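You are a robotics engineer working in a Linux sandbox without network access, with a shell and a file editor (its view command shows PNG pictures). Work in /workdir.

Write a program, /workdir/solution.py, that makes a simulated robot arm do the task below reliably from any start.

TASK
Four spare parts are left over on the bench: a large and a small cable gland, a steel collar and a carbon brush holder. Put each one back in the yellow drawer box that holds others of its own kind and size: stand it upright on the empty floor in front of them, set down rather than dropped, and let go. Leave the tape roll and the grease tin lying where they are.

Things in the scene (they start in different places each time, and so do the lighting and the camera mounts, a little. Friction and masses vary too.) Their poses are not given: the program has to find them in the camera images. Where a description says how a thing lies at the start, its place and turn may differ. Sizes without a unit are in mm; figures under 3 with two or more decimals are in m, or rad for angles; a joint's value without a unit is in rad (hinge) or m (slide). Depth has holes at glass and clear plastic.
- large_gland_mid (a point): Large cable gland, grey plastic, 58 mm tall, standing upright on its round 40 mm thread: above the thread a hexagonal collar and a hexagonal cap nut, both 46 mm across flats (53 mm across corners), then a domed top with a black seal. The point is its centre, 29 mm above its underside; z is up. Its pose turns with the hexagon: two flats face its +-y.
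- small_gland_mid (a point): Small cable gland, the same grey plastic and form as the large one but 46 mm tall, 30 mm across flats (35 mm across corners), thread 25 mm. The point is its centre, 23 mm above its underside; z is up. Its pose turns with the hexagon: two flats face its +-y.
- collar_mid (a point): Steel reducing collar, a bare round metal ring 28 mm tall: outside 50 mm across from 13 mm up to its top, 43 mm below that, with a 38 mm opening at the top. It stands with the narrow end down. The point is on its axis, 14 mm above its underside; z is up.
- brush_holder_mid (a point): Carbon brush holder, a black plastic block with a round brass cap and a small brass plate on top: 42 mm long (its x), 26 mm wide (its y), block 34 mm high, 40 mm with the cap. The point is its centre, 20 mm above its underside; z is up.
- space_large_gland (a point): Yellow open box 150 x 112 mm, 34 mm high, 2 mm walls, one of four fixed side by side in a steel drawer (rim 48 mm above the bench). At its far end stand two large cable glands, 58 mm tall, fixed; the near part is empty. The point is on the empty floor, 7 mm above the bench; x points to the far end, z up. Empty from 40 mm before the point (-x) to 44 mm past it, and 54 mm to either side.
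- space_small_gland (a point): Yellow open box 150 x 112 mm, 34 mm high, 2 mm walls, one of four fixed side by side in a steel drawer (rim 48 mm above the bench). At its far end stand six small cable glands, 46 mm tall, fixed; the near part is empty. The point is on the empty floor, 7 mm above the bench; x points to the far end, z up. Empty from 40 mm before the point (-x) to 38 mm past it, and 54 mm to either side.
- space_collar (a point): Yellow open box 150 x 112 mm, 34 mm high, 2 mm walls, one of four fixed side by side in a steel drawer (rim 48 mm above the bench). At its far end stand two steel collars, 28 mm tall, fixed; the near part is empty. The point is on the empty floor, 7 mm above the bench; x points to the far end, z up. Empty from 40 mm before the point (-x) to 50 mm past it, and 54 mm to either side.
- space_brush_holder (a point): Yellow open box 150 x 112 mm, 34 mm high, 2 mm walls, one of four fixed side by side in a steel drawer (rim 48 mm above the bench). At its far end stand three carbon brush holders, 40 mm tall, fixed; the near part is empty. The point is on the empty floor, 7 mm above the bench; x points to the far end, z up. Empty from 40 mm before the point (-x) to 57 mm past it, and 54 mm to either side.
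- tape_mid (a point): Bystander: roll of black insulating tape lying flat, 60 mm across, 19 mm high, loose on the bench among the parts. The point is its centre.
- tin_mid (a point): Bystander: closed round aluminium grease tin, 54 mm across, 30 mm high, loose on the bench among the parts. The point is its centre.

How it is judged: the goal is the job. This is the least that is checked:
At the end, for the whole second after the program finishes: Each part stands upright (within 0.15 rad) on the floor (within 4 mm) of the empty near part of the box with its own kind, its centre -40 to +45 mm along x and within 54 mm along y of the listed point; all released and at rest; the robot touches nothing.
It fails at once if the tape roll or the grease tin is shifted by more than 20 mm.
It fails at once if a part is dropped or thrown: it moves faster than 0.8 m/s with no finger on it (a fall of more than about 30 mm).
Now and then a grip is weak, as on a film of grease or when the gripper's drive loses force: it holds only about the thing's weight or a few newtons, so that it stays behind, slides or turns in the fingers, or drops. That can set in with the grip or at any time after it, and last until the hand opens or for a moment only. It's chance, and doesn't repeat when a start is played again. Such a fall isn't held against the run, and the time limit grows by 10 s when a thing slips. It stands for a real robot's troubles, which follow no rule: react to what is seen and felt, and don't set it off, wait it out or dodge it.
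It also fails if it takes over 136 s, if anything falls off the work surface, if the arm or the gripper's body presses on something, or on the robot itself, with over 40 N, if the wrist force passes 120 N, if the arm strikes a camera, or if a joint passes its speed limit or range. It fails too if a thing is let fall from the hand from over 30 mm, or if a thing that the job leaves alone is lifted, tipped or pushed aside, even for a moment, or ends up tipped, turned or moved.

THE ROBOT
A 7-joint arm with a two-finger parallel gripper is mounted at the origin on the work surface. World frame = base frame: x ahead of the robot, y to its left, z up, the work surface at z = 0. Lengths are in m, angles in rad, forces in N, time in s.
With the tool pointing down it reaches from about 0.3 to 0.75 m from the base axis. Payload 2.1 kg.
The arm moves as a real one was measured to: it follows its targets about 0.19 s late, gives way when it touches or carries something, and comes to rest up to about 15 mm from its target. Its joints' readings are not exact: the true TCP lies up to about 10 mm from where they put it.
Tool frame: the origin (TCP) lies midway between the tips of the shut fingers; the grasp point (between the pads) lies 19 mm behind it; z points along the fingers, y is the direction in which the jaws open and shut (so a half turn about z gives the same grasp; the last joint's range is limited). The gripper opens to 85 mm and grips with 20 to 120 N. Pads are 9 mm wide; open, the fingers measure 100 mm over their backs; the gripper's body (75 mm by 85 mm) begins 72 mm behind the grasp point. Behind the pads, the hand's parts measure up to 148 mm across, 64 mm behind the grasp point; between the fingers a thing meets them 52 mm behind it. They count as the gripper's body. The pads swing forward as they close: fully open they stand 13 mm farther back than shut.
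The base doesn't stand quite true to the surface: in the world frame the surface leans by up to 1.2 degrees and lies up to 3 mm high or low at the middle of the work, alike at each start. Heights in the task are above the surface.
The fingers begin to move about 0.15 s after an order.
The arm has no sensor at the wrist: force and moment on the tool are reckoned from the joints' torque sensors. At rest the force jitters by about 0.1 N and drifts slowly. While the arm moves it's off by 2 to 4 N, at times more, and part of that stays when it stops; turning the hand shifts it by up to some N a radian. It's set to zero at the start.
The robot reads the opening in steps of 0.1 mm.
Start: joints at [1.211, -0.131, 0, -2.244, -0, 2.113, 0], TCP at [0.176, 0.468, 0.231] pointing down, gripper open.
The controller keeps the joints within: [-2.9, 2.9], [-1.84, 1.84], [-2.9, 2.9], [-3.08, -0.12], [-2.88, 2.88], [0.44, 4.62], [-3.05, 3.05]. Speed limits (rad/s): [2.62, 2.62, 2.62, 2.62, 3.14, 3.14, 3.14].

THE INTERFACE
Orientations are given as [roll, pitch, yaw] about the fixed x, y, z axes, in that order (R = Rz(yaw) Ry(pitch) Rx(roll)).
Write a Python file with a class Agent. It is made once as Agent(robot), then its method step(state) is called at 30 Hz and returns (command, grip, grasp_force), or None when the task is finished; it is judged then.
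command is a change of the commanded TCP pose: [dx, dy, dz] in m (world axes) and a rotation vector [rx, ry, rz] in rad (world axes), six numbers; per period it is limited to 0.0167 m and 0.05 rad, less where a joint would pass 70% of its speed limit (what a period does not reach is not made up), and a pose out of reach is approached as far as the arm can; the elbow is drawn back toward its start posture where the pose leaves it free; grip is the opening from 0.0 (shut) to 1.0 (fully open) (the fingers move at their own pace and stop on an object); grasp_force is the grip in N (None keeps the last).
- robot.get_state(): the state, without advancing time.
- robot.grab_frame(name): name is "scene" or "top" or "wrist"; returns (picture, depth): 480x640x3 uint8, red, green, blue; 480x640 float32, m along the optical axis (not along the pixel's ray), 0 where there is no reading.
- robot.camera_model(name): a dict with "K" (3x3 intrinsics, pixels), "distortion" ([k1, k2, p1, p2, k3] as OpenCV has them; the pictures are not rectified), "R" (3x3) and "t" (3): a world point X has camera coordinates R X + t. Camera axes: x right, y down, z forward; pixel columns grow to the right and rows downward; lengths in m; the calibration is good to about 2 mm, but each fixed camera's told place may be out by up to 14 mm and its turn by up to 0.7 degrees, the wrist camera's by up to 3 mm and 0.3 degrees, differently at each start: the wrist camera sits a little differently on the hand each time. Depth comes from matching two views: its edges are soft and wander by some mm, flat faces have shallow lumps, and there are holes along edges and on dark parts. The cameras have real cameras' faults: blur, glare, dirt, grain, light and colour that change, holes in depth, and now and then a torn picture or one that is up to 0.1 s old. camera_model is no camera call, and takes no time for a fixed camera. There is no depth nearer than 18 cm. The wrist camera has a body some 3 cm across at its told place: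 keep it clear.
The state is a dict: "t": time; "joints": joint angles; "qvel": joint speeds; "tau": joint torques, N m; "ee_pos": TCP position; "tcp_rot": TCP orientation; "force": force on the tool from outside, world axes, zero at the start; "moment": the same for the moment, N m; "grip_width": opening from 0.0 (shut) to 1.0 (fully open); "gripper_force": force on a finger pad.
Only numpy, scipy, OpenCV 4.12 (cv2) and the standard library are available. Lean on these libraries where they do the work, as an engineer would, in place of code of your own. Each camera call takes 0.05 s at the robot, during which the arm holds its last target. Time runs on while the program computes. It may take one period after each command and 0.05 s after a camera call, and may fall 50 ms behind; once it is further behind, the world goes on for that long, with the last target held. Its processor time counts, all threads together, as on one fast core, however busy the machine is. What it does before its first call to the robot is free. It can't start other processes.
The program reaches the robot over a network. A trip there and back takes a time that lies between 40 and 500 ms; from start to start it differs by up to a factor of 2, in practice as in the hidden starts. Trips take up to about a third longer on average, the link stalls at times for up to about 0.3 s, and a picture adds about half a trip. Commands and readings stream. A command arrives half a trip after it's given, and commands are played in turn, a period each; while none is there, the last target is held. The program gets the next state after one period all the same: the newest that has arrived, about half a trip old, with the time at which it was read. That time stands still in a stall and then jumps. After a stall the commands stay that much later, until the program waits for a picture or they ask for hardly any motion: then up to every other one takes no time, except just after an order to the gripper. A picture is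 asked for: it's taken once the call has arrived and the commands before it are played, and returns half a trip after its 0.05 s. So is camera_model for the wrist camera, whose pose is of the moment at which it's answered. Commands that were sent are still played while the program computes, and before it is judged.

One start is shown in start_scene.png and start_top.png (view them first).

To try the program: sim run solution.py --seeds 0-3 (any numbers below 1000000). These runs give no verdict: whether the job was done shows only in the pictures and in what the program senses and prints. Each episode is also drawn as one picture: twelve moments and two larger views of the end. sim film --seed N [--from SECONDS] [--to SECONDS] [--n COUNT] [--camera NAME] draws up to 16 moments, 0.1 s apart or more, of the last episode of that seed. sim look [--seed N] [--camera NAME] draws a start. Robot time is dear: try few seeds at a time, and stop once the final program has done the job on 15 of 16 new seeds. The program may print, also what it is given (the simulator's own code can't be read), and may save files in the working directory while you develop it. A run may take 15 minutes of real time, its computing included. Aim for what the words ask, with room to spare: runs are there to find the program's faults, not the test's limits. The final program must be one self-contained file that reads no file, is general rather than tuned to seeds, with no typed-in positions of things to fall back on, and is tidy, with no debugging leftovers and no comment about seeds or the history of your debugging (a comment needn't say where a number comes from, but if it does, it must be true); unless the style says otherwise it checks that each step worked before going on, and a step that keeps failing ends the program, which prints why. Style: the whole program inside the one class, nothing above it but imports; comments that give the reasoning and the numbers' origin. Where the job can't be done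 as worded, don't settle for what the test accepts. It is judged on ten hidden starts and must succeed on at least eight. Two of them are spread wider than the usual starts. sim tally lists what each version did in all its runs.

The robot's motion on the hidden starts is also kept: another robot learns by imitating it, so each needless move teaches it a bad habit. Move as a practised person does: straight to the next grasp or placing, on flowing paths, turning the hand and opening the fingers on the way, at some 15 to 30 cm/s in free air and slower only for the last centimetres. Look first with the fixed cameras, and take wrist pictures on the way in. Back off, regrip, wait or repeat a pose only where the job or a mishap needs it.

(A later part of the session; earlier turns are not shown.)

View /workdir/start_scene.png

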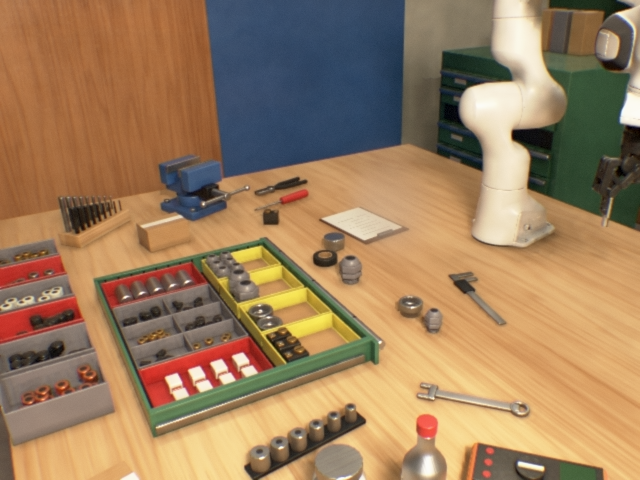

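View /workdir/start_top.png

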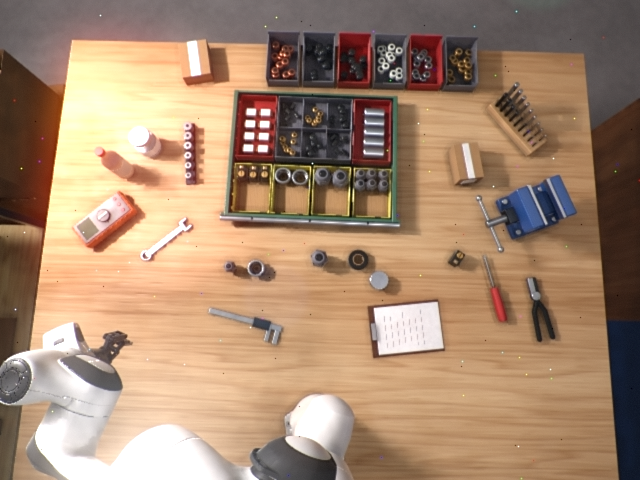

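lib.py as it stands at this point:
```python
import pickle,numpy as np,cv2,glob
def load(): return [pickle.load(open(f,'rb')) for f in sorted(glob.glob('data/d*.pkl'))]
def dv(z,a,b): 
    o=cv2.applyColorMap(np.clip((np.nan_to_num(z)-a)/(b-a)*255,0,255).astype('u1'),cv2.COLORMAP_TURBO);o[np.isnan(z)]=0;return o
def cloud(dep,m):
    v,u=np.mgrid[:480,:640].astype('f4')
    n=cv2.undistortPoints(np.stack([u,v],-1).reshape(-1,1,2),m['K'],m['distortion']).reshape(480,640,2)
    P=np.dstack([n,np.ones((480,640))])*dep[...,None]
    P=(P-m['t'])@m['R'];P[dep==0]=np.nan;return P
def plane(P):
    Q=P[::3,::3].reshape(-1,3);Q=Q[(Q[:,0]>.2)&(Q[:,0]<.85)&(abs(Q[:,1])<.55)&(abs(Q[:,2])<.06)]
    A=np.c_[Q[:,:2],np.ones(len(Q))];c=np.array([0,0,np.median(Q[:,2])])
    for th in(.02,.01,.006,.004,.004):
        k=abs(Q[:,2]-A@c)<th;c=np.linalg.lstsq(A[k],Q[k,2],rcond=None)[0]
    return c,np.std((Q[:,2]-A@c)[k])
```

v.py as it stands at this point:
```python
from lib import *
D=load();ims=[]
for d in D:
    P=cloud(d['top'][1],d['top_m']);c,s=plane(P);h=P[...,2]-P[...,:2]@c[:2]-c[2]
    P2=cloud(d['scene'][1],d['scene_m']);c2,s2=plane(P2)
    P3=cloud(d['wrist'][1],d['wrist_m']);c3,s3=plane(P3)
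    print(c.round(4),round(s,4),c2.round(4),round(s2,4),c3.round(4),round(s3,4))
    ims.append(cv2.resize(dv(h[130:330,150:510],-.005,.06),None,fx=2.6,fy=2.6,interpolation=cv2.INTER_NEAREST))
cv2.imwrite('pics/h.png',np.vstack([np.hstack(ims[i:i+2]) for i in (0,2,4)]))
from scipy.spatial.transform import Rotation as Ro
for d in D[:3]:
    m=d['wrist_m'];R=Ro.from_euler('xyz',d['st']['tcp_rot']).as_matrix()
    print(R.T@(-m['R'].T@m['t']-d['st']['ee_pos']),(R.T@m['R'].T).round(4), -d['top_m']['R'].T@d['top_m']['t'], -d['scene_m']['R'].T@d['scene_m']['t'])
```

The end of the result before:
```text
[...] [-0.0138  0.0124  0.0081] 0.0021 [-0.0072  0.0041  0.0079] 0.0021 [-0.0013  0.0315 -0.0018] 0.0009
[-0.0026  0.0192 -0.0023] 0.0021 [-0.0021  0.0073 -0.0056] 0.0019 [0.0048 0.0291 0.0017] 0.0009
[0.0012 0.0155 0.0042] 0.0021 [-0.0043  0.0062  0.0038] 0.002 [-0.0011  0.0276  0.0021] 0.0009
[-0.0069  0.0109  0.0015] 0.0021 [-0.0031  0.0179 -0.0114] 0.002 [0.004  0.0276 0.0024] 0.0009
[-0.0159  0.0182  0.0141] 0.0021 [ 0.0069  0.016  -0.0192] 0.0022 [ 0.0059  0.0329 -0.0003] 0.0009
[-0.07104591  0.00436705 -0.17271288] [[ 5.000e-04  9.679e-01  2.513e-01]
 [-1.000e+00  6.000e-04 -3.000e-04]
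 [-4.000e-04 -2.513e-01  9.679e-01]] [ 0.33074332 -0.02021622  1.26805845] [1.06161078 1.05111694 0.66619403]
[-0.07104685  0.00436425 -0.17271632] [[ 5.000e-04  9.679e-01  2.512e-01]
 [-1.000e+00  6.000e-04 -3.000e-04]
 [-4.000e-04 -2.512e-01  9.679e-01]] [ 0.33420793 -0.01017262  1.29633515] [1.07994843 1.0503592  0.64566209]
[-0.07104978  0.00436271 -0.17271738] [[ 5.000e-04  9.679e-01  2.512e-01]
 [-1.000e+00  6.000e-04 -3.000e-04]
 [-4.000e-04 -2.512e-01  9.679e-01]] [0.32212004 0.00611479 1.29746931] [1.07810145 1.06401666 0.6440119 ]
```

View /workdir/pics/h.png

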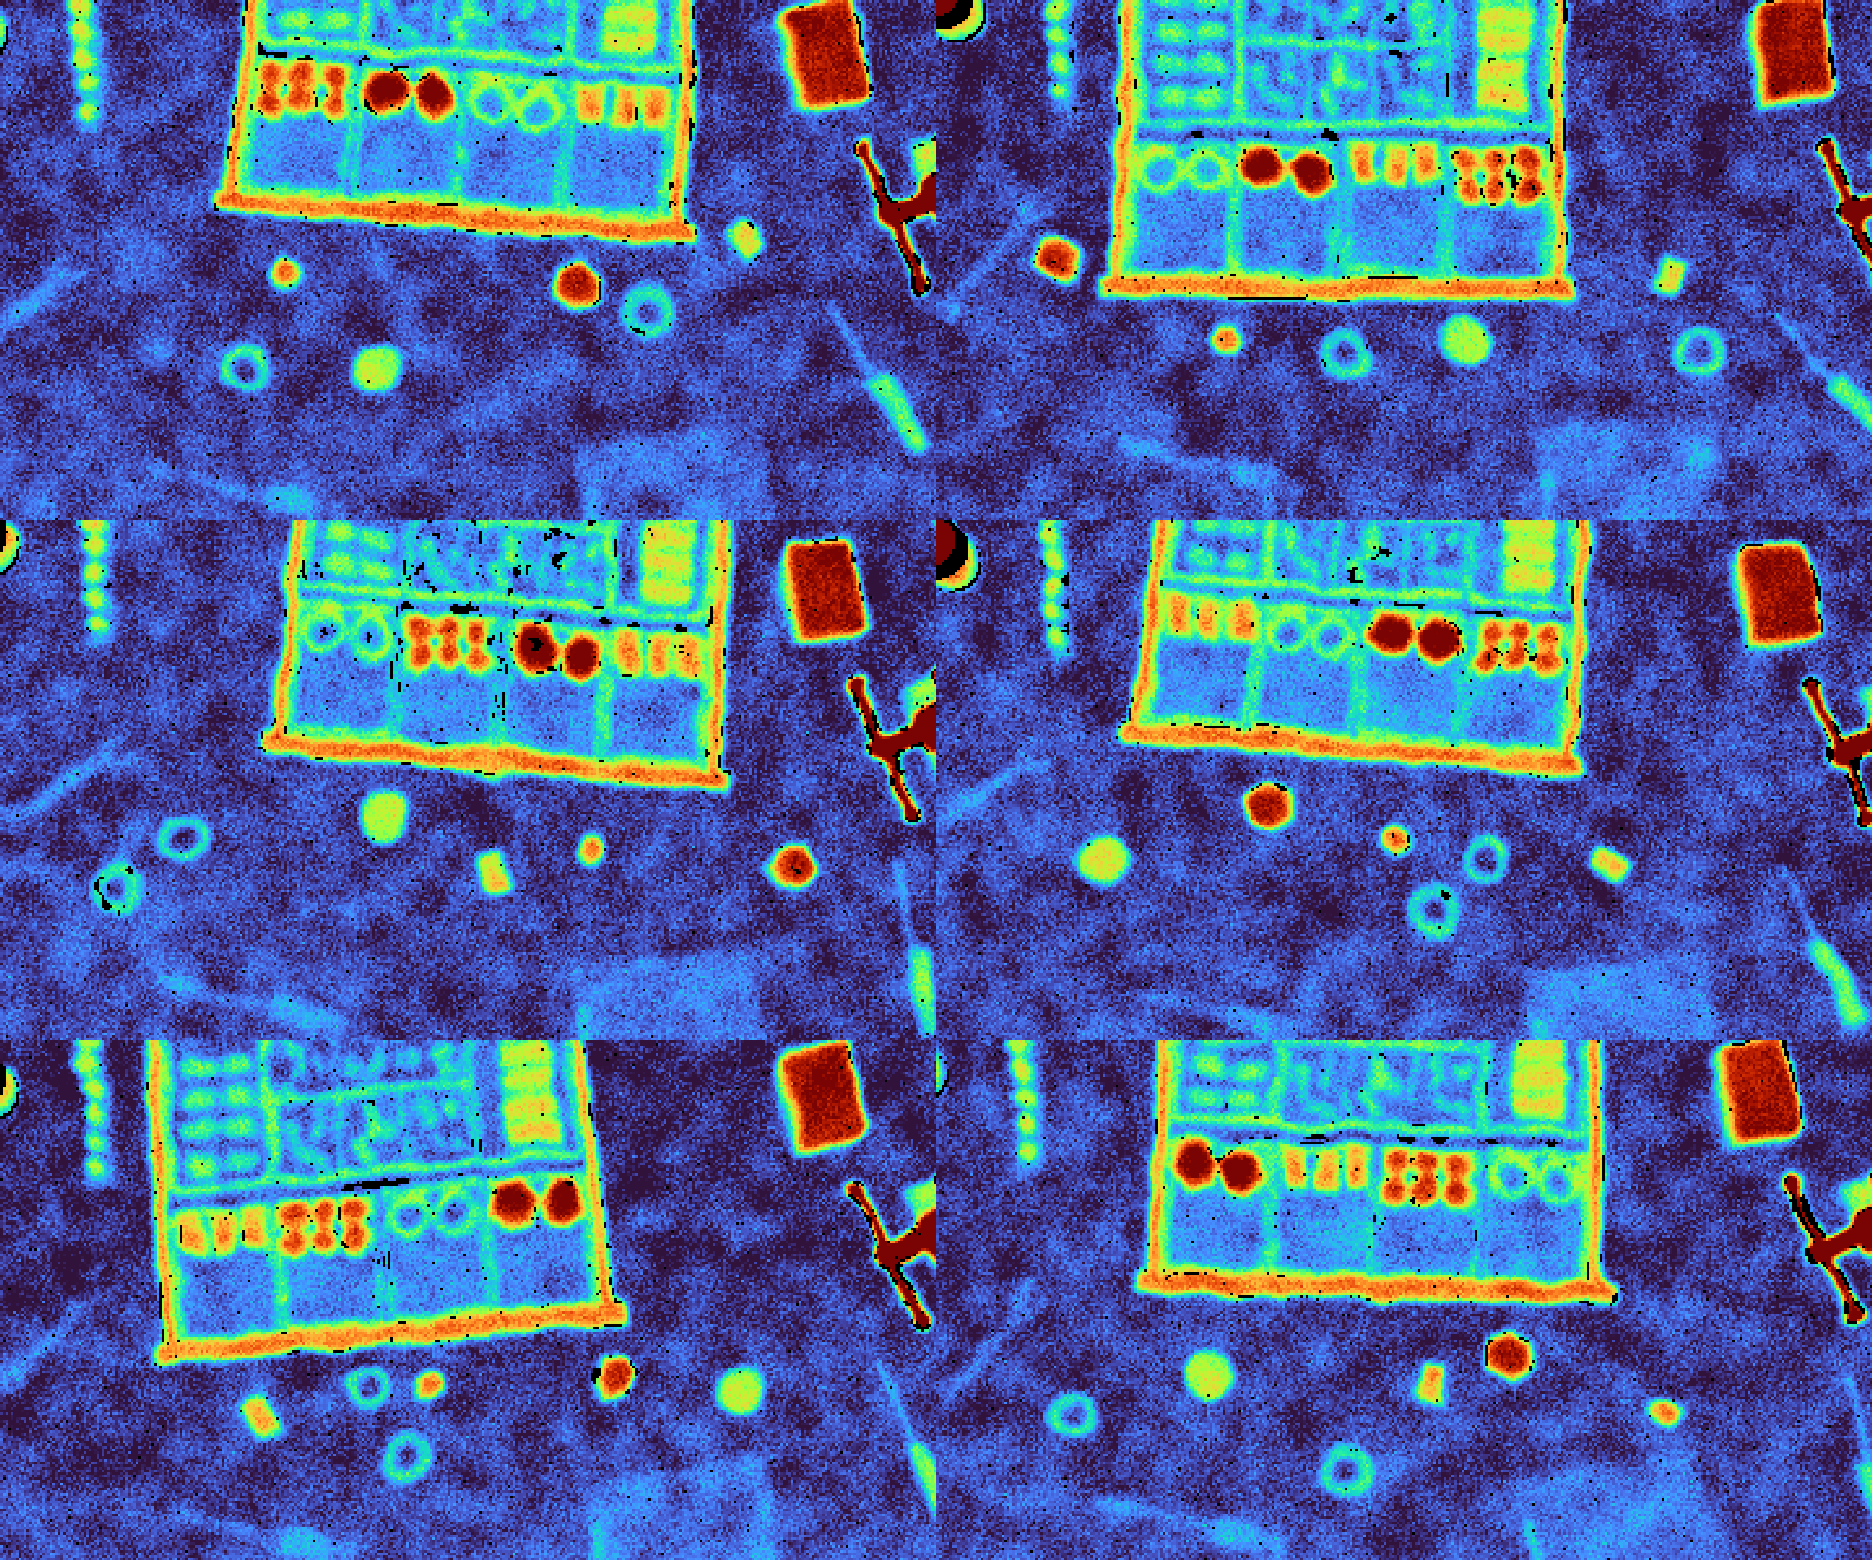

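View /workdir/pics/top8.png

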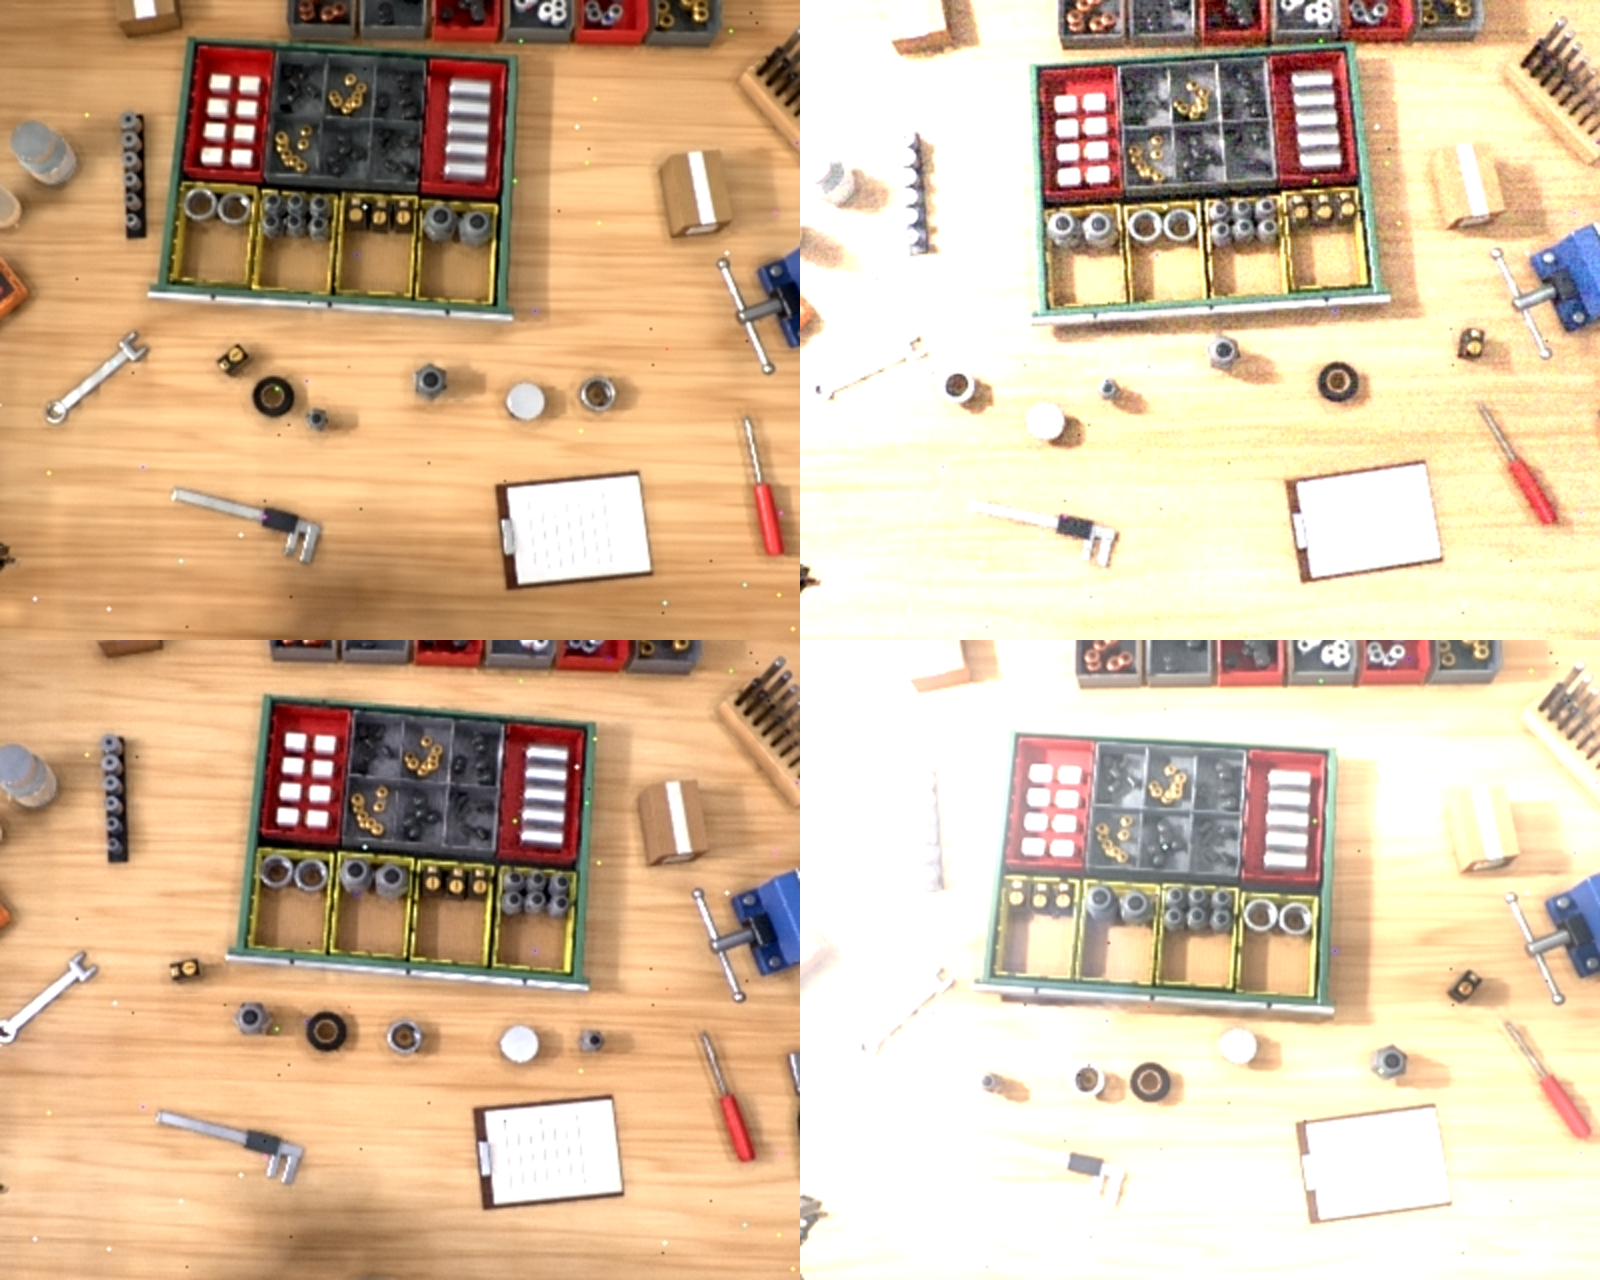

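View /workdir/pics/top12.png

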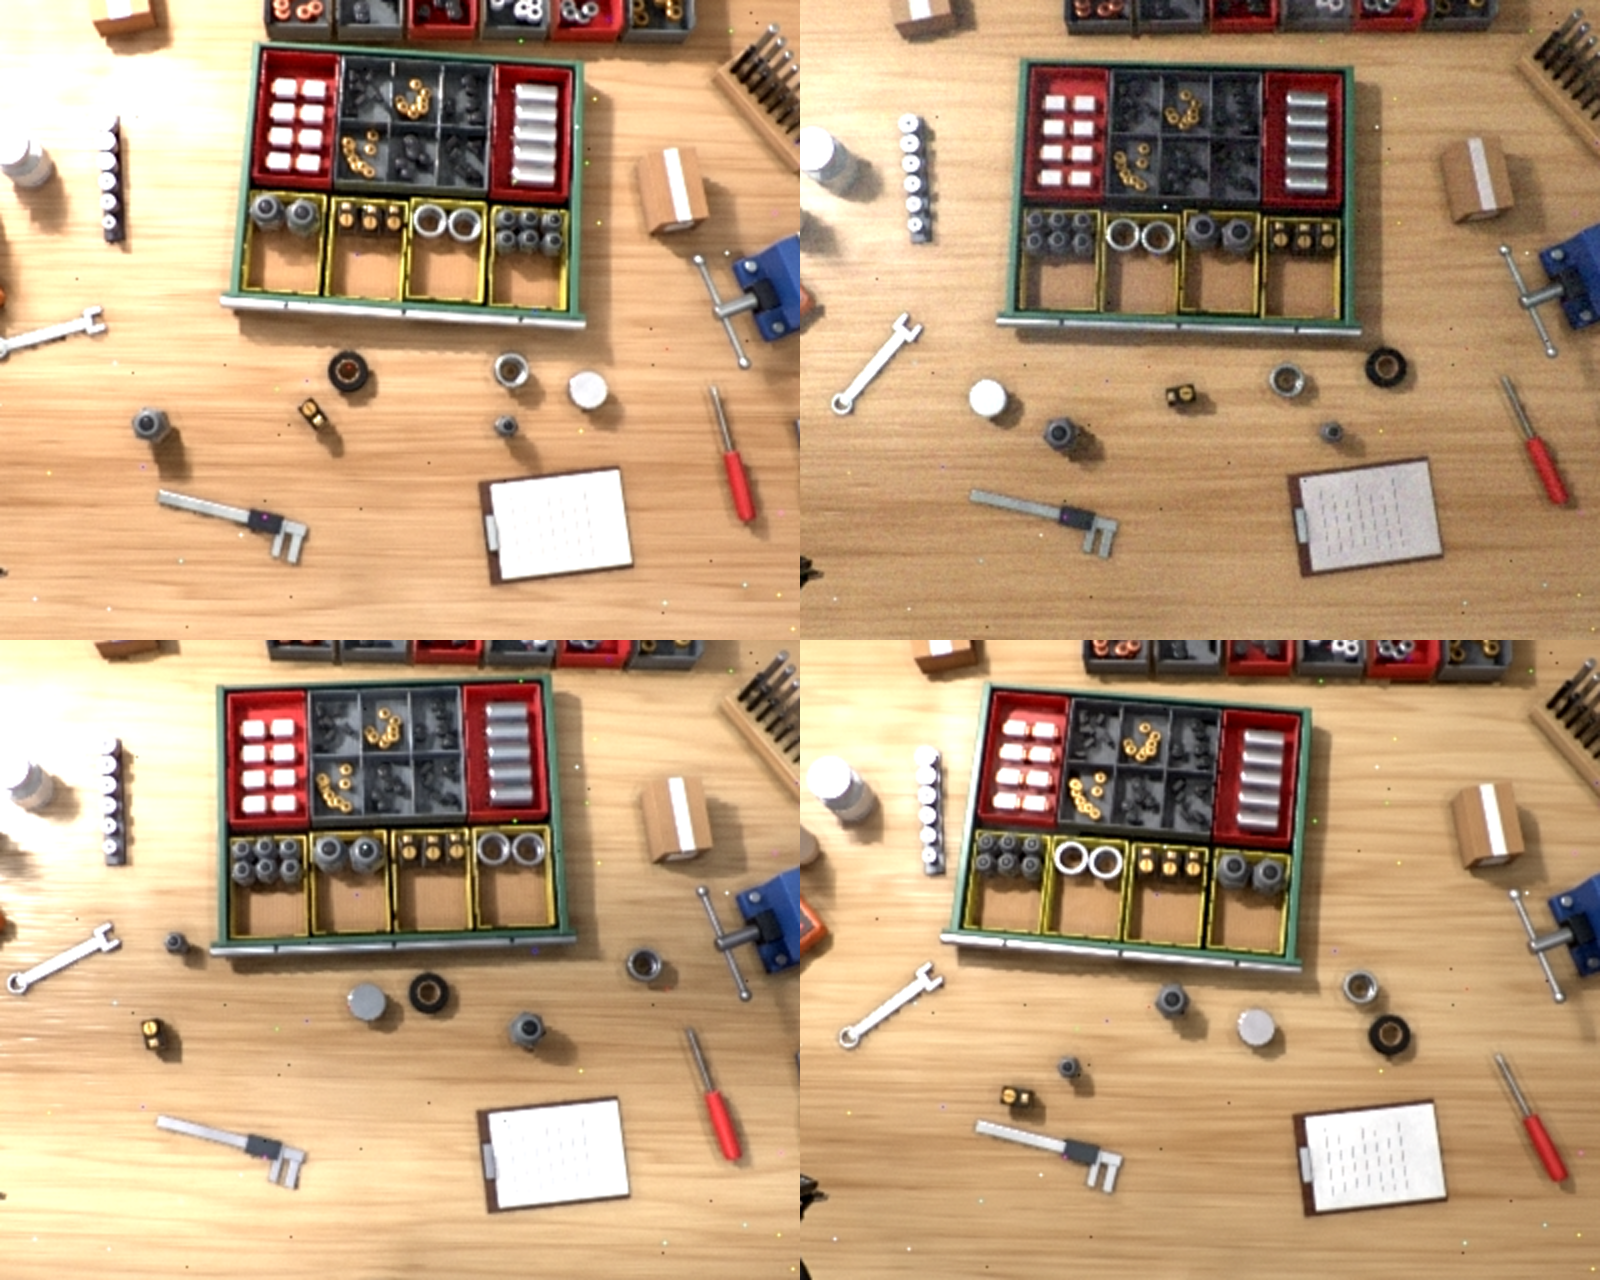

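```bash
cd /workdir; cat > exp1.py <<'E'
import numpy as np, pickle, glob, cv2
from scipy.spatial.transform import Rotation as Ro
from scipy import ndimage as ni
exec(open('/workdir/lib.py').read())
class Agent:
    def __init__(s, robot):
        s.r=robot; s.g=s.run(); s.log=[]; s.pics=[]; s.grip=1.
    def step(s, st):
        s.st=st
        c=next(s.g,None)
        if c is None:
            k=len(glob.glob('/workdir/data/e*.pkl'))
            pickle.dump(dict(log=s.log,pics=s.pics,top=s.top),open('/workdir/data/e%02d.pkl'%k,'wb')); return None
        s.log.append((st,s.p.copy(),s.grip))
        return c,s.grip,40
    def mv(s,q,T,hold=0):
        a=s.p.copy();n=int(T*30)
        for i in range(1,n+1):
            u=i/n;u=u**3*(10-15*u+6*u*u);p=a+(np.array(q)-a)*u;d=p-s.p;s.p=p
            yield [*d[:3],0,0,d[3]]
        for i in range(int(hold*30)): yield [0]*6
    def pic(s):
        s0=s.r.get_state();f=s.r.grab_frame('wrist');s1=s.r.get_state();m=s.r.camera_model('wrist')
        s.pics.append((f,m,s0,s1,s.r.get_state()))
    def run(s):
        s.p=np.r_[s.st['ee_pos'],s.st['tcp_rot'][2]]
        im,dep=s.r.grab_frame('top');m=s.r.camera_model('top');s.top=(im,dep,m);P=cloud(dep,m);c,_=plane(P);h=P[...,2]-P[...,:2]@c[:2]-c[2]
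        L,n=ni.label(np.nan_to_num(h)>.011);T=[]
        for i in range(1,n+1):
            Q=P[L==i]
            if 60<len(Q)<450 and .33<Q[:,0].mean()<.58 and abs(Q[:,1].mean())<.4 and np.ptp(Q[:,:2],axis=0).max()<.075: T.append(Q.mean(0))
        T.sort(key=lambda q:-q[1]);print(T)
        for i,q in enumerate(T):
            yield from s.mv([q[0],q[1],.10,[.5,-.4,0][i%3]],2.2 if i==0 else 1.2,.8); s.pic()
        s.grip=.5
        yield from s.mv([.58,-.1,.10,0],1.5,.8); s.pic()
        s.grip=0
        yield from s.mv([.58,.1,.10,0],1.5,.8); s.pic()
        s.grip=1
        yield from s.mv([.58,.1,.16,0],1,.8); s.pic()
        yield from s.mv([.58,.1,.10,0],1,.8)
        for k in range(4): yield from s.mv(s.p+[.003,.003,0,0],.2,.5)
E
sim run exp1.py --seeds 0-1; cat > v.py <<'E'
from lib import *
np.set_printoptions(precision=1,suppress=True,linewidth=200)
e=pickle.load(open('data/e00.pkl','rb'))
for i,(st,p,g) in enumerate(e['log']):
    if i%6==0: print('%.2f'%st['t'],p[:3]*1e3,(st['ee_pos']-p[:3])*1e3,np.array([(st['tcp_rot'][0]%6.2832-3.1416),st['tcp_rot'][1],st['tcp_rot'][2]-p[3]])*1e3,st['force'],g,round(st['grip_width'],3),round(st['gripper_force'],1))
for k in (0,1):
    e=pickle.load(open(f'data/e0{k}.pkl','rb'));ims=[p[0][0][...,::-1] for p in e['pics']]
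    while len(ims)<9: ims.append(ims[0]*0)
    cv2.imwrite(f'pics/w{k}.png',np.vstack([np.hstack(ims[i:i+3]) for i in (0,3,6)]))
    print([(round(p[3]['t']-p[2]['t'],3),round(p[4]['t']-p[3]['t'],3)) for p in e['pics']])
E
python3 v.py
```

View /workdir/pics/w1.png

```text
seed 0: ran (28.58 s, 0.25 s of it while the program computed)
  peaks (forces smoothed over 0.04 s; joint_speed as a share of its limit): {'wrist_N': 1.53, 'joint_speed': 0.48}
  printed:
    [array([0.41996828, 0.22460019, 0.02634878]), array([0.52088509, 0.17885483, 0.03852564]), array([0.41518539, 0.07876006, 0.03185788]), array([ 0.50170772, -0.13966055,  0.04493877]), array([ 0.47738647, -0.22150088,  0.01811553]), array([ 0.55356606, -0.33193756,  0.02562743])]
seed 1: ran (28.27 s, 0.26 s of it while the program computed)
  peaks (forces smoothed over 0.04 s; joint_speed as a share of its limit): {'wrist_N': 1.3, 'joint_speed': 0.35}
  printed:
    [array([0.39459656, 0.23645924, 0.02751893]), array([0.42687343, 0.11814979, 0.01196849]), array([0.34491622, 0.07441298, 0.01102616]), array([0.42628756, 0.04834772, 0.02473644]), array([ 0.4297944 , -0.15783516,  0.02863798]), array([ 0.41354085, -0.30118639,  0.01096161])]
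seed 0 drawn, picture: /workdir/pics/film_18_0.png
seed 1 drawn, picture: /workdir/pics/film_18_1.png
2 run
0.00 [175.7 466.9 230. ] [-0.  0.  0.] [0.  2.8 0. ] [0. 0. 0.] 1.0 1.0 0.0
0.60 [177.9 464.6 228.7] [-2.2  2.3  1.3] [-0.   2.8  7.2] [-0.  -0.   0.1] 1.0 1.0 0.0
0.80 [187.8 454.1 222.8] [-12.2  12.6   7. ] [ 0.   3.2 39.4] [-0.4  0.6 -0. ] 1.0 1.0 0.0
1.00 [207.9 433.  210.8] [-28.4  28.6  15.3] [ 0.9 11.2 93.4] [-1.2  1.5  1.7] 1.0 1.0 0.0
1.20 [237.3 402.1 193.4] [-42.5  45.6  22.4] [  3.3  22.7 143.4] [-0.9  1.8  1.3] 1.0 1.0 0.0
1.40 [272.7 364.8 172.4] [-51.9  58.9  27.2] [  7.4  27.3 178. ] [-0.4  0.4  0.2] 1.0 1.0 0.0
1.60 [309.8 325.8 150.4] [-54.8  63.1  29.9] [  7.8  27.8 192.5] [-0.7  0.8  0.5] 1.0 1.0 0.0
1.80 [343.6 290.1 130.3] [-52.   58.   29.4] [  7.8  25.3 183.9] [-1.3  1.3 -0.6] 1.0 1.0 0.0
2.00 [370.1 262.2 114.5] [-45.2  45.4  27.6] [ 10.7  18.6 153.5] [-0.9  0.6  1. ] 1.0 1.0 0.0
2.20 [386.8 244.6 104.6] [-33.   29.4  20.9] [  9.9  15.  108.5] [-0.8 -0.4 -0.3] 1.0 1.0 0.0
2.40 [393.7 237.4 100.5] [-18.7  12.3  10.7] [ 3.1 15.1 62.2] [-1.3  0.9 -0.1] 1.0 1.0 0.0
2.60 [394.6 236.5 100. ] [-9.  -0.7  2.2] [-2.5 16.3 28.3] [-2.   1.1 -1. ] 1.0 1.0 0.0
2.80 [394.6 236.5 100. ] [-5.6 -5.6 -0.4] [-4.2 16.4 15.2] [-2.6  2.  -0.8] 1.0 1.0 0.0
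3.00 [394.6 236.5 100. ] [-5.3 -5.5 -0.2] [-4.7 15.8 13.5] [-3.4  1.   0. ] 1.0 1.0 0.0
3.20 [394.6 236.5 100. ] [-5.6 -5.1 -0.1] [-5.4 15.6 13.9] [-2.4  1.4  0.4] 1.0 1.0 0.0
3.40 [394.6 236.4 100. ] [-5.4 -5.2 -0.1] [-6.  15.4 13.9] [-3.   1.3  0.8] 1.0 1.0 0.0
3.88 [396.3 230.1 100. ] [-6.9  0.9 -0. ] [-6.8 15.2 61.7] [-2.3  2.6 -0.7] 1.0 1.0 0.0
4.08 [402.8 206.6 100. ] [-12.6  23.2   0. ] [ -7.3  15.1 224.6] [-2.6  3.1 -1.4] 1.0 1.0 0.0
4.28 [412.4 171.2 100. ] [-16.1  47.6  -0. ] [ -8.5  14.5 386.6] [-2.4  2.2  0.4] 1.0 1.0 0.0
4.47 [421.4 138.3 100. ] [-14.4  53.3  -2. ] [-11.9  18.2 416.7] [-3.5  0.8 -0.1] 1.0 1.0 0.0
4.67 [426.2 120.7 100. ] [-8.1 34.3 -4.5] [-16.2  21.  288.7] [-3.5  1.5  0.5] 1.0 1.0 0.0
4.88 [426.9 118.1 100. ] [-1.7  9.  -4.5] [-17.7  19.9 109.1] [-3.6  1.4  0.6] 1.0 1.0 0.0
5.08 [426.9 118.1 100. ] [ 0.4 -1.2 -3.9] [-17.7  18.7  27.5] [-4.8  2.1 -0.2] 1.0 1.0 0.0
5.28 [426.9 118.1 100. ] [ 0.1 -1.4 -3.9] [-18.2  18.4  12.5] [-3.5  3.7  1. ] 1.0 1.0 0.0
5.47 [426.9 118.1 100. ] [-0.1 -0.6 -3.9] [-18.8  18.   11. ] [-4.5  2.2  1.3] 1.0 1.0 0.0
5.67 [426.9 118.1 100. ] [-0.  -0.9 -3.9] [-19.3  17.5  10.5] [-4.9  2.5  1.3] 1.0 1.0 0.0
6.15 [422.5 115.8 100. ] [ 4.4  1.1 -3.8] [-20.   16.9 -11.3] [-5.5  2.1  1.3] 1.0 1.0 0.0
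6.36 [406.2 107.1 100. ] [19.7  9.7 -4.2] [-20.6  17.5 -90.4] [-5.2  2.3  0.5] 1.0 1.0 0.0
6.56 [381.6  94.  100. ] [35.9 20.  -5.8] [ -20.4   23.  -176.5] [-1.9  3.9 -0.5] 1.0 1.0 0.0
6.76 [358.9  81.9 100. ] [39.5 22.6 -6.9] [ -17.3   31.7 -195.4] [-2.9  0.6  0.7] 1.0 1.0 0.0
6.96 [346.7  75.4 100. ] [27.  16.3 -6.1] [ -14.4   35.5 -140.9] [-1.7  1.3  0.4] 1.0 1.0 0.0
7.16 [344.9  74.4 100. ] [ 8.5  7.9 -4.1] [ -9.   32.2 -61.5] [-3.8  1.5 -1.3] 1.0 1.0 0.0
7.36 [344.9  74.4 100. ] [-1.   4.6 -2.3] [ -3.6  26.7 -24.4] [-3.3 -0.1  0.6] 1.0 1.0 0.0
7.56 [344.9  74.4 100. ] [-2.5  4.1 -1.7] [ -1.7  25.1 -16.4] [-3.5  1.1  0. ] 1.0 1.0 0.0
7.76 [344.9  74.4 100. ] [-2.3  3.5 -1.8] [ -1.6  25.1 -14.8] [-2.3  1.1  0.7] 1.0 1.0 0.0
7.96 [344.9  74.4 100. ] [-2.2  2.8 -1.7] [ -1.6  25.1 -14.6] [-2.2  0.3  0.5] 1.0 1.0 0.0
8.44 [349.3  73.  100. ] [-6.3  3.4 -1.7] [ -2.5  24.7 -40.6] [-2.8  1.4  1.1] 1.0 1.0 0.0
8.64 [365.5  67.8 100. ] [-22.1   8.3  -1.6] [  -2.2   23.5 -129.9] [-4.   1.3  0.4] 1.0 1.0 0.0
8.84 [389.8  60.  100. ] [-42.   14.4  -0.1] [   1.    14.9 -217.6] [-4.1  0.6  0.9] 1.0 1.0 0.0
9.04 [412.4  52.8 100. ] [-47.5  16.3   3.4] [   4.9    4.9 -234.1] [-3.3  1.2 -1. ] 1.0 1.0 0.0
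9.24 [424.5  48.9 100. ] [-34.9  10.4   4.5] [   1.1    2.1 -163.8] [-2.8  1.1 -0.4] 1.0 1.0 0.0
9.44 [426.3  48.3 100. ] [-16.4   3.1   2.5] [ -4.6   6.3 -63.8] [-1.7 -0.6  1. ] 1.0 1.0 0.0
9.64 [426.3  48.3 100. ] [-7.4  0.  -0.2] [ -5.6  11.4 -17.9] [-2.2  0.2  0.6] 1.0 1.0 0.0
9.84 [426.3  48.3 100. ] [-6.  -1.3 -0.9] [-5.3 12.8 -9. ] [-3.8  0.6  0.9] 1.0 1.0 0.0
10.04 [426.3  48.3 100. ] [-6.  -1.3 -0.7] [-5.4 12.6 -7.3] [-3.7 -0.   0.2] 1.0 1.0 0.0
10.24 [426.3  48.3 100. ] [-5.9 -1.1 -0.6] [-5.5 12.3 -6.7] [-3.  -0.   0.3] 1.0 1.0 0.0
10.72 [426.5  37.3 100. ] [-6.   9.8 -0.4] [-5.8 12.1 41.5] [-2.6  0.2  0.3] 1.0 1.0 0.0
10.92 [427.2  -3.7 100. ] [-6.4 48.4 -0.4] [ -4.6  11.6 212.1] [-2.2  2.2 -1.1] 1.0 1.0 0.0
11.12 [428.2 -65.5 100. ] [-5.8 88.6 -0.4] [ -3.7  11.  387.2] [-1.9  2.5 -0.3] 1.0 1.0 0.0
11.32 [ 429.2 -122.7  100. ] [-6.3 94.8 -0.3] [ -0.9   9.3 417.6] [-1.9  3.6  0.6] 1.0 1.0 0.0
11.52 [ 429.7 -153.4  100. ] [-7.1 61.   1.4] [ -0.6   2.6 290. ] [-3.7  1.2  0.1] 1.0 1.0 0.0
11.72 [ 429.8 -157.8  100. ] [-7.5 17.   1.8] [ -4.2  -2.4 112.5] [-4.   1.5  0.2] 1.0 1.0 0.0
11.92 [ 429.8 -157.8  100. ] [-6.5 -0.3  0.1] [-6.3 -1.7 32.3] [-4.   2.1 -0.4] 1.0 1.0 0.0
12.12 [ 429.8 -157.8  100. ] [-5.4 -0.  -1. ] [-6.9  0.  18.2] [-4.1  1.3  0.7] 1.0 1.0 0.0
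12.32 [ 429.8 -157.8  100. ] [-4.8  1.4 -1. ] [-6.9 -0.1 16.6] [-4.8  1.4  0.9] 1.0 1.0 0.0
12.52 [ 429.8 -157.9  100. ] [-4.9  1.  -0.9] [-7.1 -0.4 15. ] [-5.2  1.8  2. ] 1.0 1.0 0.0
12.99 [ 428.9 -165.5  100. ] [-4.   8.4 -0.7] [-7.5 -0.6 -7.7] [-5.   2.2  1.9] 1.0 1.0 0.0
13.19 [ 425.7 -194.1  100. ] [-1.  35.8 -0.6] [ -7.8  -1.  -88.7] [-6.   2.1  0.9] 1.0 1.0 0.0
13.39 [ 420.8 -237.   100. ] [ 2.6 64.8  0.1] [  -9.4   -3.3 -167.6] [-4.3  4.1  0.8] 1.0 1.0 0.0
13.59 [ 416.3 -276.7  100. ] [ 3.8 69.4  1. ] [ -10.8   -8.4 -183.8] [-3.2  1.4 -1. ] 1.0 1.0 0.0
13.79 [ 413.9 -298.1  100. ] [ 0.8 45.   1.2] [ -14.3  -13.1 -132.7] [-2.8  2.5 -0.7] 1.0 1.0 0.0
13.99 [ 413.5 -301.2  100. ] [-3.3 13.8  0.3] [-16.9 -10.  -55.7] [-1.8 -0.4  0. ] 1.0 1.0 0.0
14.19 [ 413.5 -301.2  100. ] [-4.3  0.1 -1.1] [-18.4  -5.2 -19.1] [-2.1  1.6  0.2] 1.0 1.0 0.0
14.39 [ 413.5 -301.2  100. ] [-2.7  0.7 -1.7] [-17.6  -4.   -9.8] [-5.   0.2 -0.3] 1.0 1.0 0.0
14.59 [ 413.5 -301.2  100. ] [-1.7  2.  -1.8] [-16.3  -4.7  -7.1] [-3.8  1.5 -0.6] 1.0 1.0 0.0
14.79 [ 413.6 -301.2  100. ] [-1.8  1.9 -1.8] [-15.2  -5.3  -7.9] [-3.7  0.9 -0.3] 0.5 1.0 0.0
15.26 [ 418.4 -295.3  100. ] [-6.5 -3.9 -1.9] [-13.8  -6.2  -8.5] [-3.9  0.6 -0.5] 0.5 1.0 0.0
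15.46 [ 438.3 -271.3  100. ] [-25.2 -26.5  -1.9] [-13.2  -6.8  -5.1] [-3.6 -1.4  0.2] 0.5 0.725 0.0
15.66 [ 472.9 -229.5  100. ] [-50.2 -56.5  -1.2] [-11.3  -9.    7. ] [-4.7 -0.4 -0.4] 0.5 0.5 0.0
15.86 [ 514.  -179.8  100. ] [-65.5 -74.9   0.1] [ -7.8 -13.5   8.2] [-6.2 -0.9  0.2] 0.5 0.5 0.0
16.06 [ 550.4 -135.8  100. ] [-62.5 -69.    1.3] [ -2.7 -18.1   9.9] [-3.5 -2.2 -0.1] 0.5 0.5 0.0
16.26 [ 573.  -108.5  100. ] [-45.  -43.6   1.7] [  5.2 -21.   10.1] [-4.   1.2 -0.7] 0.5 0.5 0.0
16.46 [ 579.9 -100.2  100. ] [-21.6 -13.9   0.9] [  9.1 -19.9   9.8] [-3.3  1.1 -0.2] 0.5 0.5 0.0
16.66 [ 580. -100.  100.] [-5.8  2.6 -0.9] [ 10.1 -17.3   8.1] [-4.1  0.9  0.8] 0.5 0.5 0.0
16.86 [ 580. -100.  100.] [-1.8  3.8 -2. ] [ 10.7 -15.5   6.2] [-4.2  1.2 -0. ] 0.5 0.5 0.0
17.06 [ 580. -100.  100.] [-1.5  3.7 -1.7] [ 10.8 -15.2   6. ] [-4.7 -0.1  0.4] 0.5 0.5 0.0
17.26 [ 580. -100.  100.] [-1.5  3.7 -1.7] [ 10.8 -15.2   6. ] [-4.9  0.6  0.2] 0.5 0.5 0.0
17.73 [580.  -98.8 100. ] [-1.5  2.5 -1.7] [ 10.8 -15.1   6.1] [-4.5  0.8  0. ] 0 0.5 0.0
17.93 [580.  -84.7 100. ] [ -1.5 -11.5  -1.7] [ 10.8 -15.1   6. ] [-4.7  1.3  0. ] 0 0.416 0.0
18.13 [580.  -51.2 100. ] [ -1.  -41.7  -1.7] [ 11.  -14.7   4.5] [-3.1 -1.3  0.1] 0 0.065 0.0
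18.33 [580.   -4.2 100. ] [  1.7 -68.1  -1.8] [ 12.  -13.6   2.7] [-4.4 -0.9  0.3] 0 0.0 0.0
18.53 [580.  44. 100.] [  4.9 -73.5  -2. ] [ 14.3 -11.9   4.4] [-2.7 -1.2  0.4] 0 0.0 0.0
18.73 [580.   80.5 100. ] [  4.8 -57.5  -2.2] [ 15.6 -10.1   7.1] [-3.6 -0.3 -1. ] 0 0.0 0.0
18.93 [580.   97.7 100. ] [  1.6 -31.   -1.9] [15.7 -9.5  8.5] [-3.7  0.2  0.8] 0 0.0 0.0
19.13 [580. 100. 100.] [-2.2 -5.  -1.8] [14.8 -9.3  8.3] [-4.   0.1  0.5] 0 0.0 0.0
19.33 [580. 100. 100.] [-3.   2.8 -1.3] [ 14.9 -10.2   7. ] [-2.1 -0.  -0.8] 0 0.0 0.0
19.53 [580. 100. 100.] [-2.7  2.4 -1.1] [ 14.7 -10.6   6.1] [-2.3 -1.  -1.2] 0 0.0 0.0
19.73 [580. 100. 100.] [-2.5  1.3 -1.2] [ 14.  -10.6   4.6] [-4.3 -0.2 -0.5] 0 0.0 0.0
19.93 [580. 100. 100.] [-2.5  0.8 -1.3] [ 12.4 -10.7   4.3] [-3.8 -0.7 -0.7] 1 0.0 0.0
20.41 [580.  100.  105.2] [-2.4  0.7 -6.5] [ 10.1 -11.1   5.1] [-3.8 -0.3 -1.2] 1 0.0 0.0
20.61 [580.  100.  122.6] [ -2.1   0.4 -23.3] [  9.  -10.6   4.9] [-3.5 -1.1 -0.6] 1 0.274 0.0
20.81 [580.  100.  144.3] [  0.4   0.6 -39.5] [ 7.  -7.4  5.1] [-3.2 -0.4 -1.1] 1 0.626 0.0
21.00 [580.  100.  157.9] [  3.3   0.4 -36.8] [ 3.8 -6.   5.3] [-2.7  0.9 -1.6] 1 0.962 0.0
21.21 [580. 100. 160.] [  4.3  -0.2 -15.8] [ 0.2 -9.6  5.5] [-3.  -0.3 -1. ] 1 1.0 0.0
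21.41 [580. 100. 160.] [ 3.6 -0.6 -5.2] [ -1.8 -12.1   5.7] [-3.1  0.5  0. ] 1 1.0 0.0
21.61 [580. 100. 160.] [ 3.2 -0.9 -5. ] [ -2.9 -10.9   5.6] [-2.7  0.8  0.3] 1 1.0 0.0
21.81 [580. 100. 160.] [ 3.2 -1.1 -5. ] [ -3.7 -10.8   5.5] [-2.6  0.8  0. ] 1 1.0 0.0
22.01 [580. 100. 160.] [ 3.2 -1.3 -5. ] [ -4.4 -10.9   5.5] [-3.   0.9 -0.4] 1 1.0 0.0
22.48 [580.  100.  154.8] [ 3.2 -1.4  0.1] [ -5.4 -11.    5.6] [-2.8  0.9 -0. ] 1 1.0 0.0
22.68 [580.  100.  137.4] [ 3.2 -1.5 17.5] [ -5.7 -11.    5.4] [-3.3  1.3  0.3] 1 1.0 0.0
22.88 [580.  100.  115.7] [ 0.1 -2.1 33.9] [-7.7 -1.1  5.5] [-2.1  2.   2.2] 1 1.0 0.0
23.07 [580.  100.  102.1] [-3.4 -2.4 29.9] [-8.9 11.6  5.8] [-3.4  1.5  1.6] 1 1.0 0.0
23.28 [580. 100. 100.] [-4.1 -2.3  9. ] [-8.2 16.8  5.8] [-3.2  1.4  1.8] 1 1.0 0.0
23.48 [580. 100. 100.] [-3.9 -2.3 -1.1] [-8.2 19.1  5.6] [-3.1  1.9  1.3] 1 1.0 0.0
23.68 [580. 100. 100.] [-3.4 -2.3 -1.5] [-8.5 17.9  5.7] [-3.   1.8  0.6] 1 1.0 0.0
23.88 [580. 100. 100.] [-3.4 -2.3 -1.5] [-8.9 17.6  5.9] [-2.9  1.3  0.8] 1 1.0 0.0
24.08 [580.1 100.1 100. ] [-3.4 -2.5 -1.5] [-9.3 17.5  5.9] [-3.   1.2  0.2] 1 1.0 0.0
24.27 [583. 103. 100.] [-6.3 -5.5 -1.5] [-9.8 17.5  5.9] [-3.4  1.4  1. ] 1 1.0 0.0
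24.48 [583. 103. 100.] [-6.4 -4.3 -1.5] [-9.8 16.9  7.9] [-3.1  1.2 -0.2] 1 1.0 0.0
24.68 [583. 103. 100.] [-6.5 -3.1 -1.5] [-10.   16.7  10.2] [-2.5  0.8  0.3] 1 1.0 0.0
24.88 [585.4 105.4 100. ] [-8.8 -5.7 -1.5] [-10.5  16.6   9.9] [-2.4  0.1  0.8] 1 1.0 0.0
25.08 [586. 106. 100.] [-9.3 -6.3 -1.3] [-10.7  16.1  10. ] [-1.9  1.1  0. ] 1 1.0 0.0
25.28 [586. 106. 100.] [-7.8 -4.   0.2] [-9.8 12.6 12.9] [-2.8  1.3  0.6] 1 1.0 0.0
25.48 [586.1 106.1 100. ] [-7.6 -3.7  0.4] [-9.8 12.  13.4] [-3.5  0.7 -0.5] 1 1.0 0.0
25.68 [589. 109. 100.] [-10.5  -6.9   0.4] [-9.9 12.1 12.7] [-3.   0.9 -0.5] 1 1.0 0.0
25.88 [589. 109. 100.] [-8.8 -5.3  0.7] [-9.3 10.  13.7] [-4.6  0.9 -0.6] 1 1.0 0.0
26.08 [589. 109. 100.] [-7.2 -3.5  0.3] [-9.   9.  14.7] [-3.2 -1.5 -0.2] 1 1.0 0.0
26.28 [591.4 111.4 100. ] [-9.3 -6.1 -0. ] [-9.1  9.2 14.2] [-3.6 -0.5 -0.6] 1 1.0 0.0
26.48 [592. 112. 100.] [-9.4 -6.5  0.2] [-9.   8.4 13.9] [-3.7 -0.5 -1. ] 1 1.0 0.0
26.68 [592. 112. 100.] [-6.9 -4.   0.4] [-8.3  5.7 14.5] [-3.2  0.   0.8] 1 1.0 0.0
[(0.183, 0.092), (0.192, 0.092), (0.192, 0.092), (0.192, 0.083), (0.192, 0.083), (0.183, 0.083), (0.183, 0.092), (0.183, 0.092), (0.192, 0.083)]
[(0.183, 0.1), (0.192, 0.092), (0.183, 0.092), (0.242, 0.083), (0.192, 0.092), (0.192, 0.092), (0.258, 0.092), (0.192, 0.092), (0.192, 0.092)]
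```

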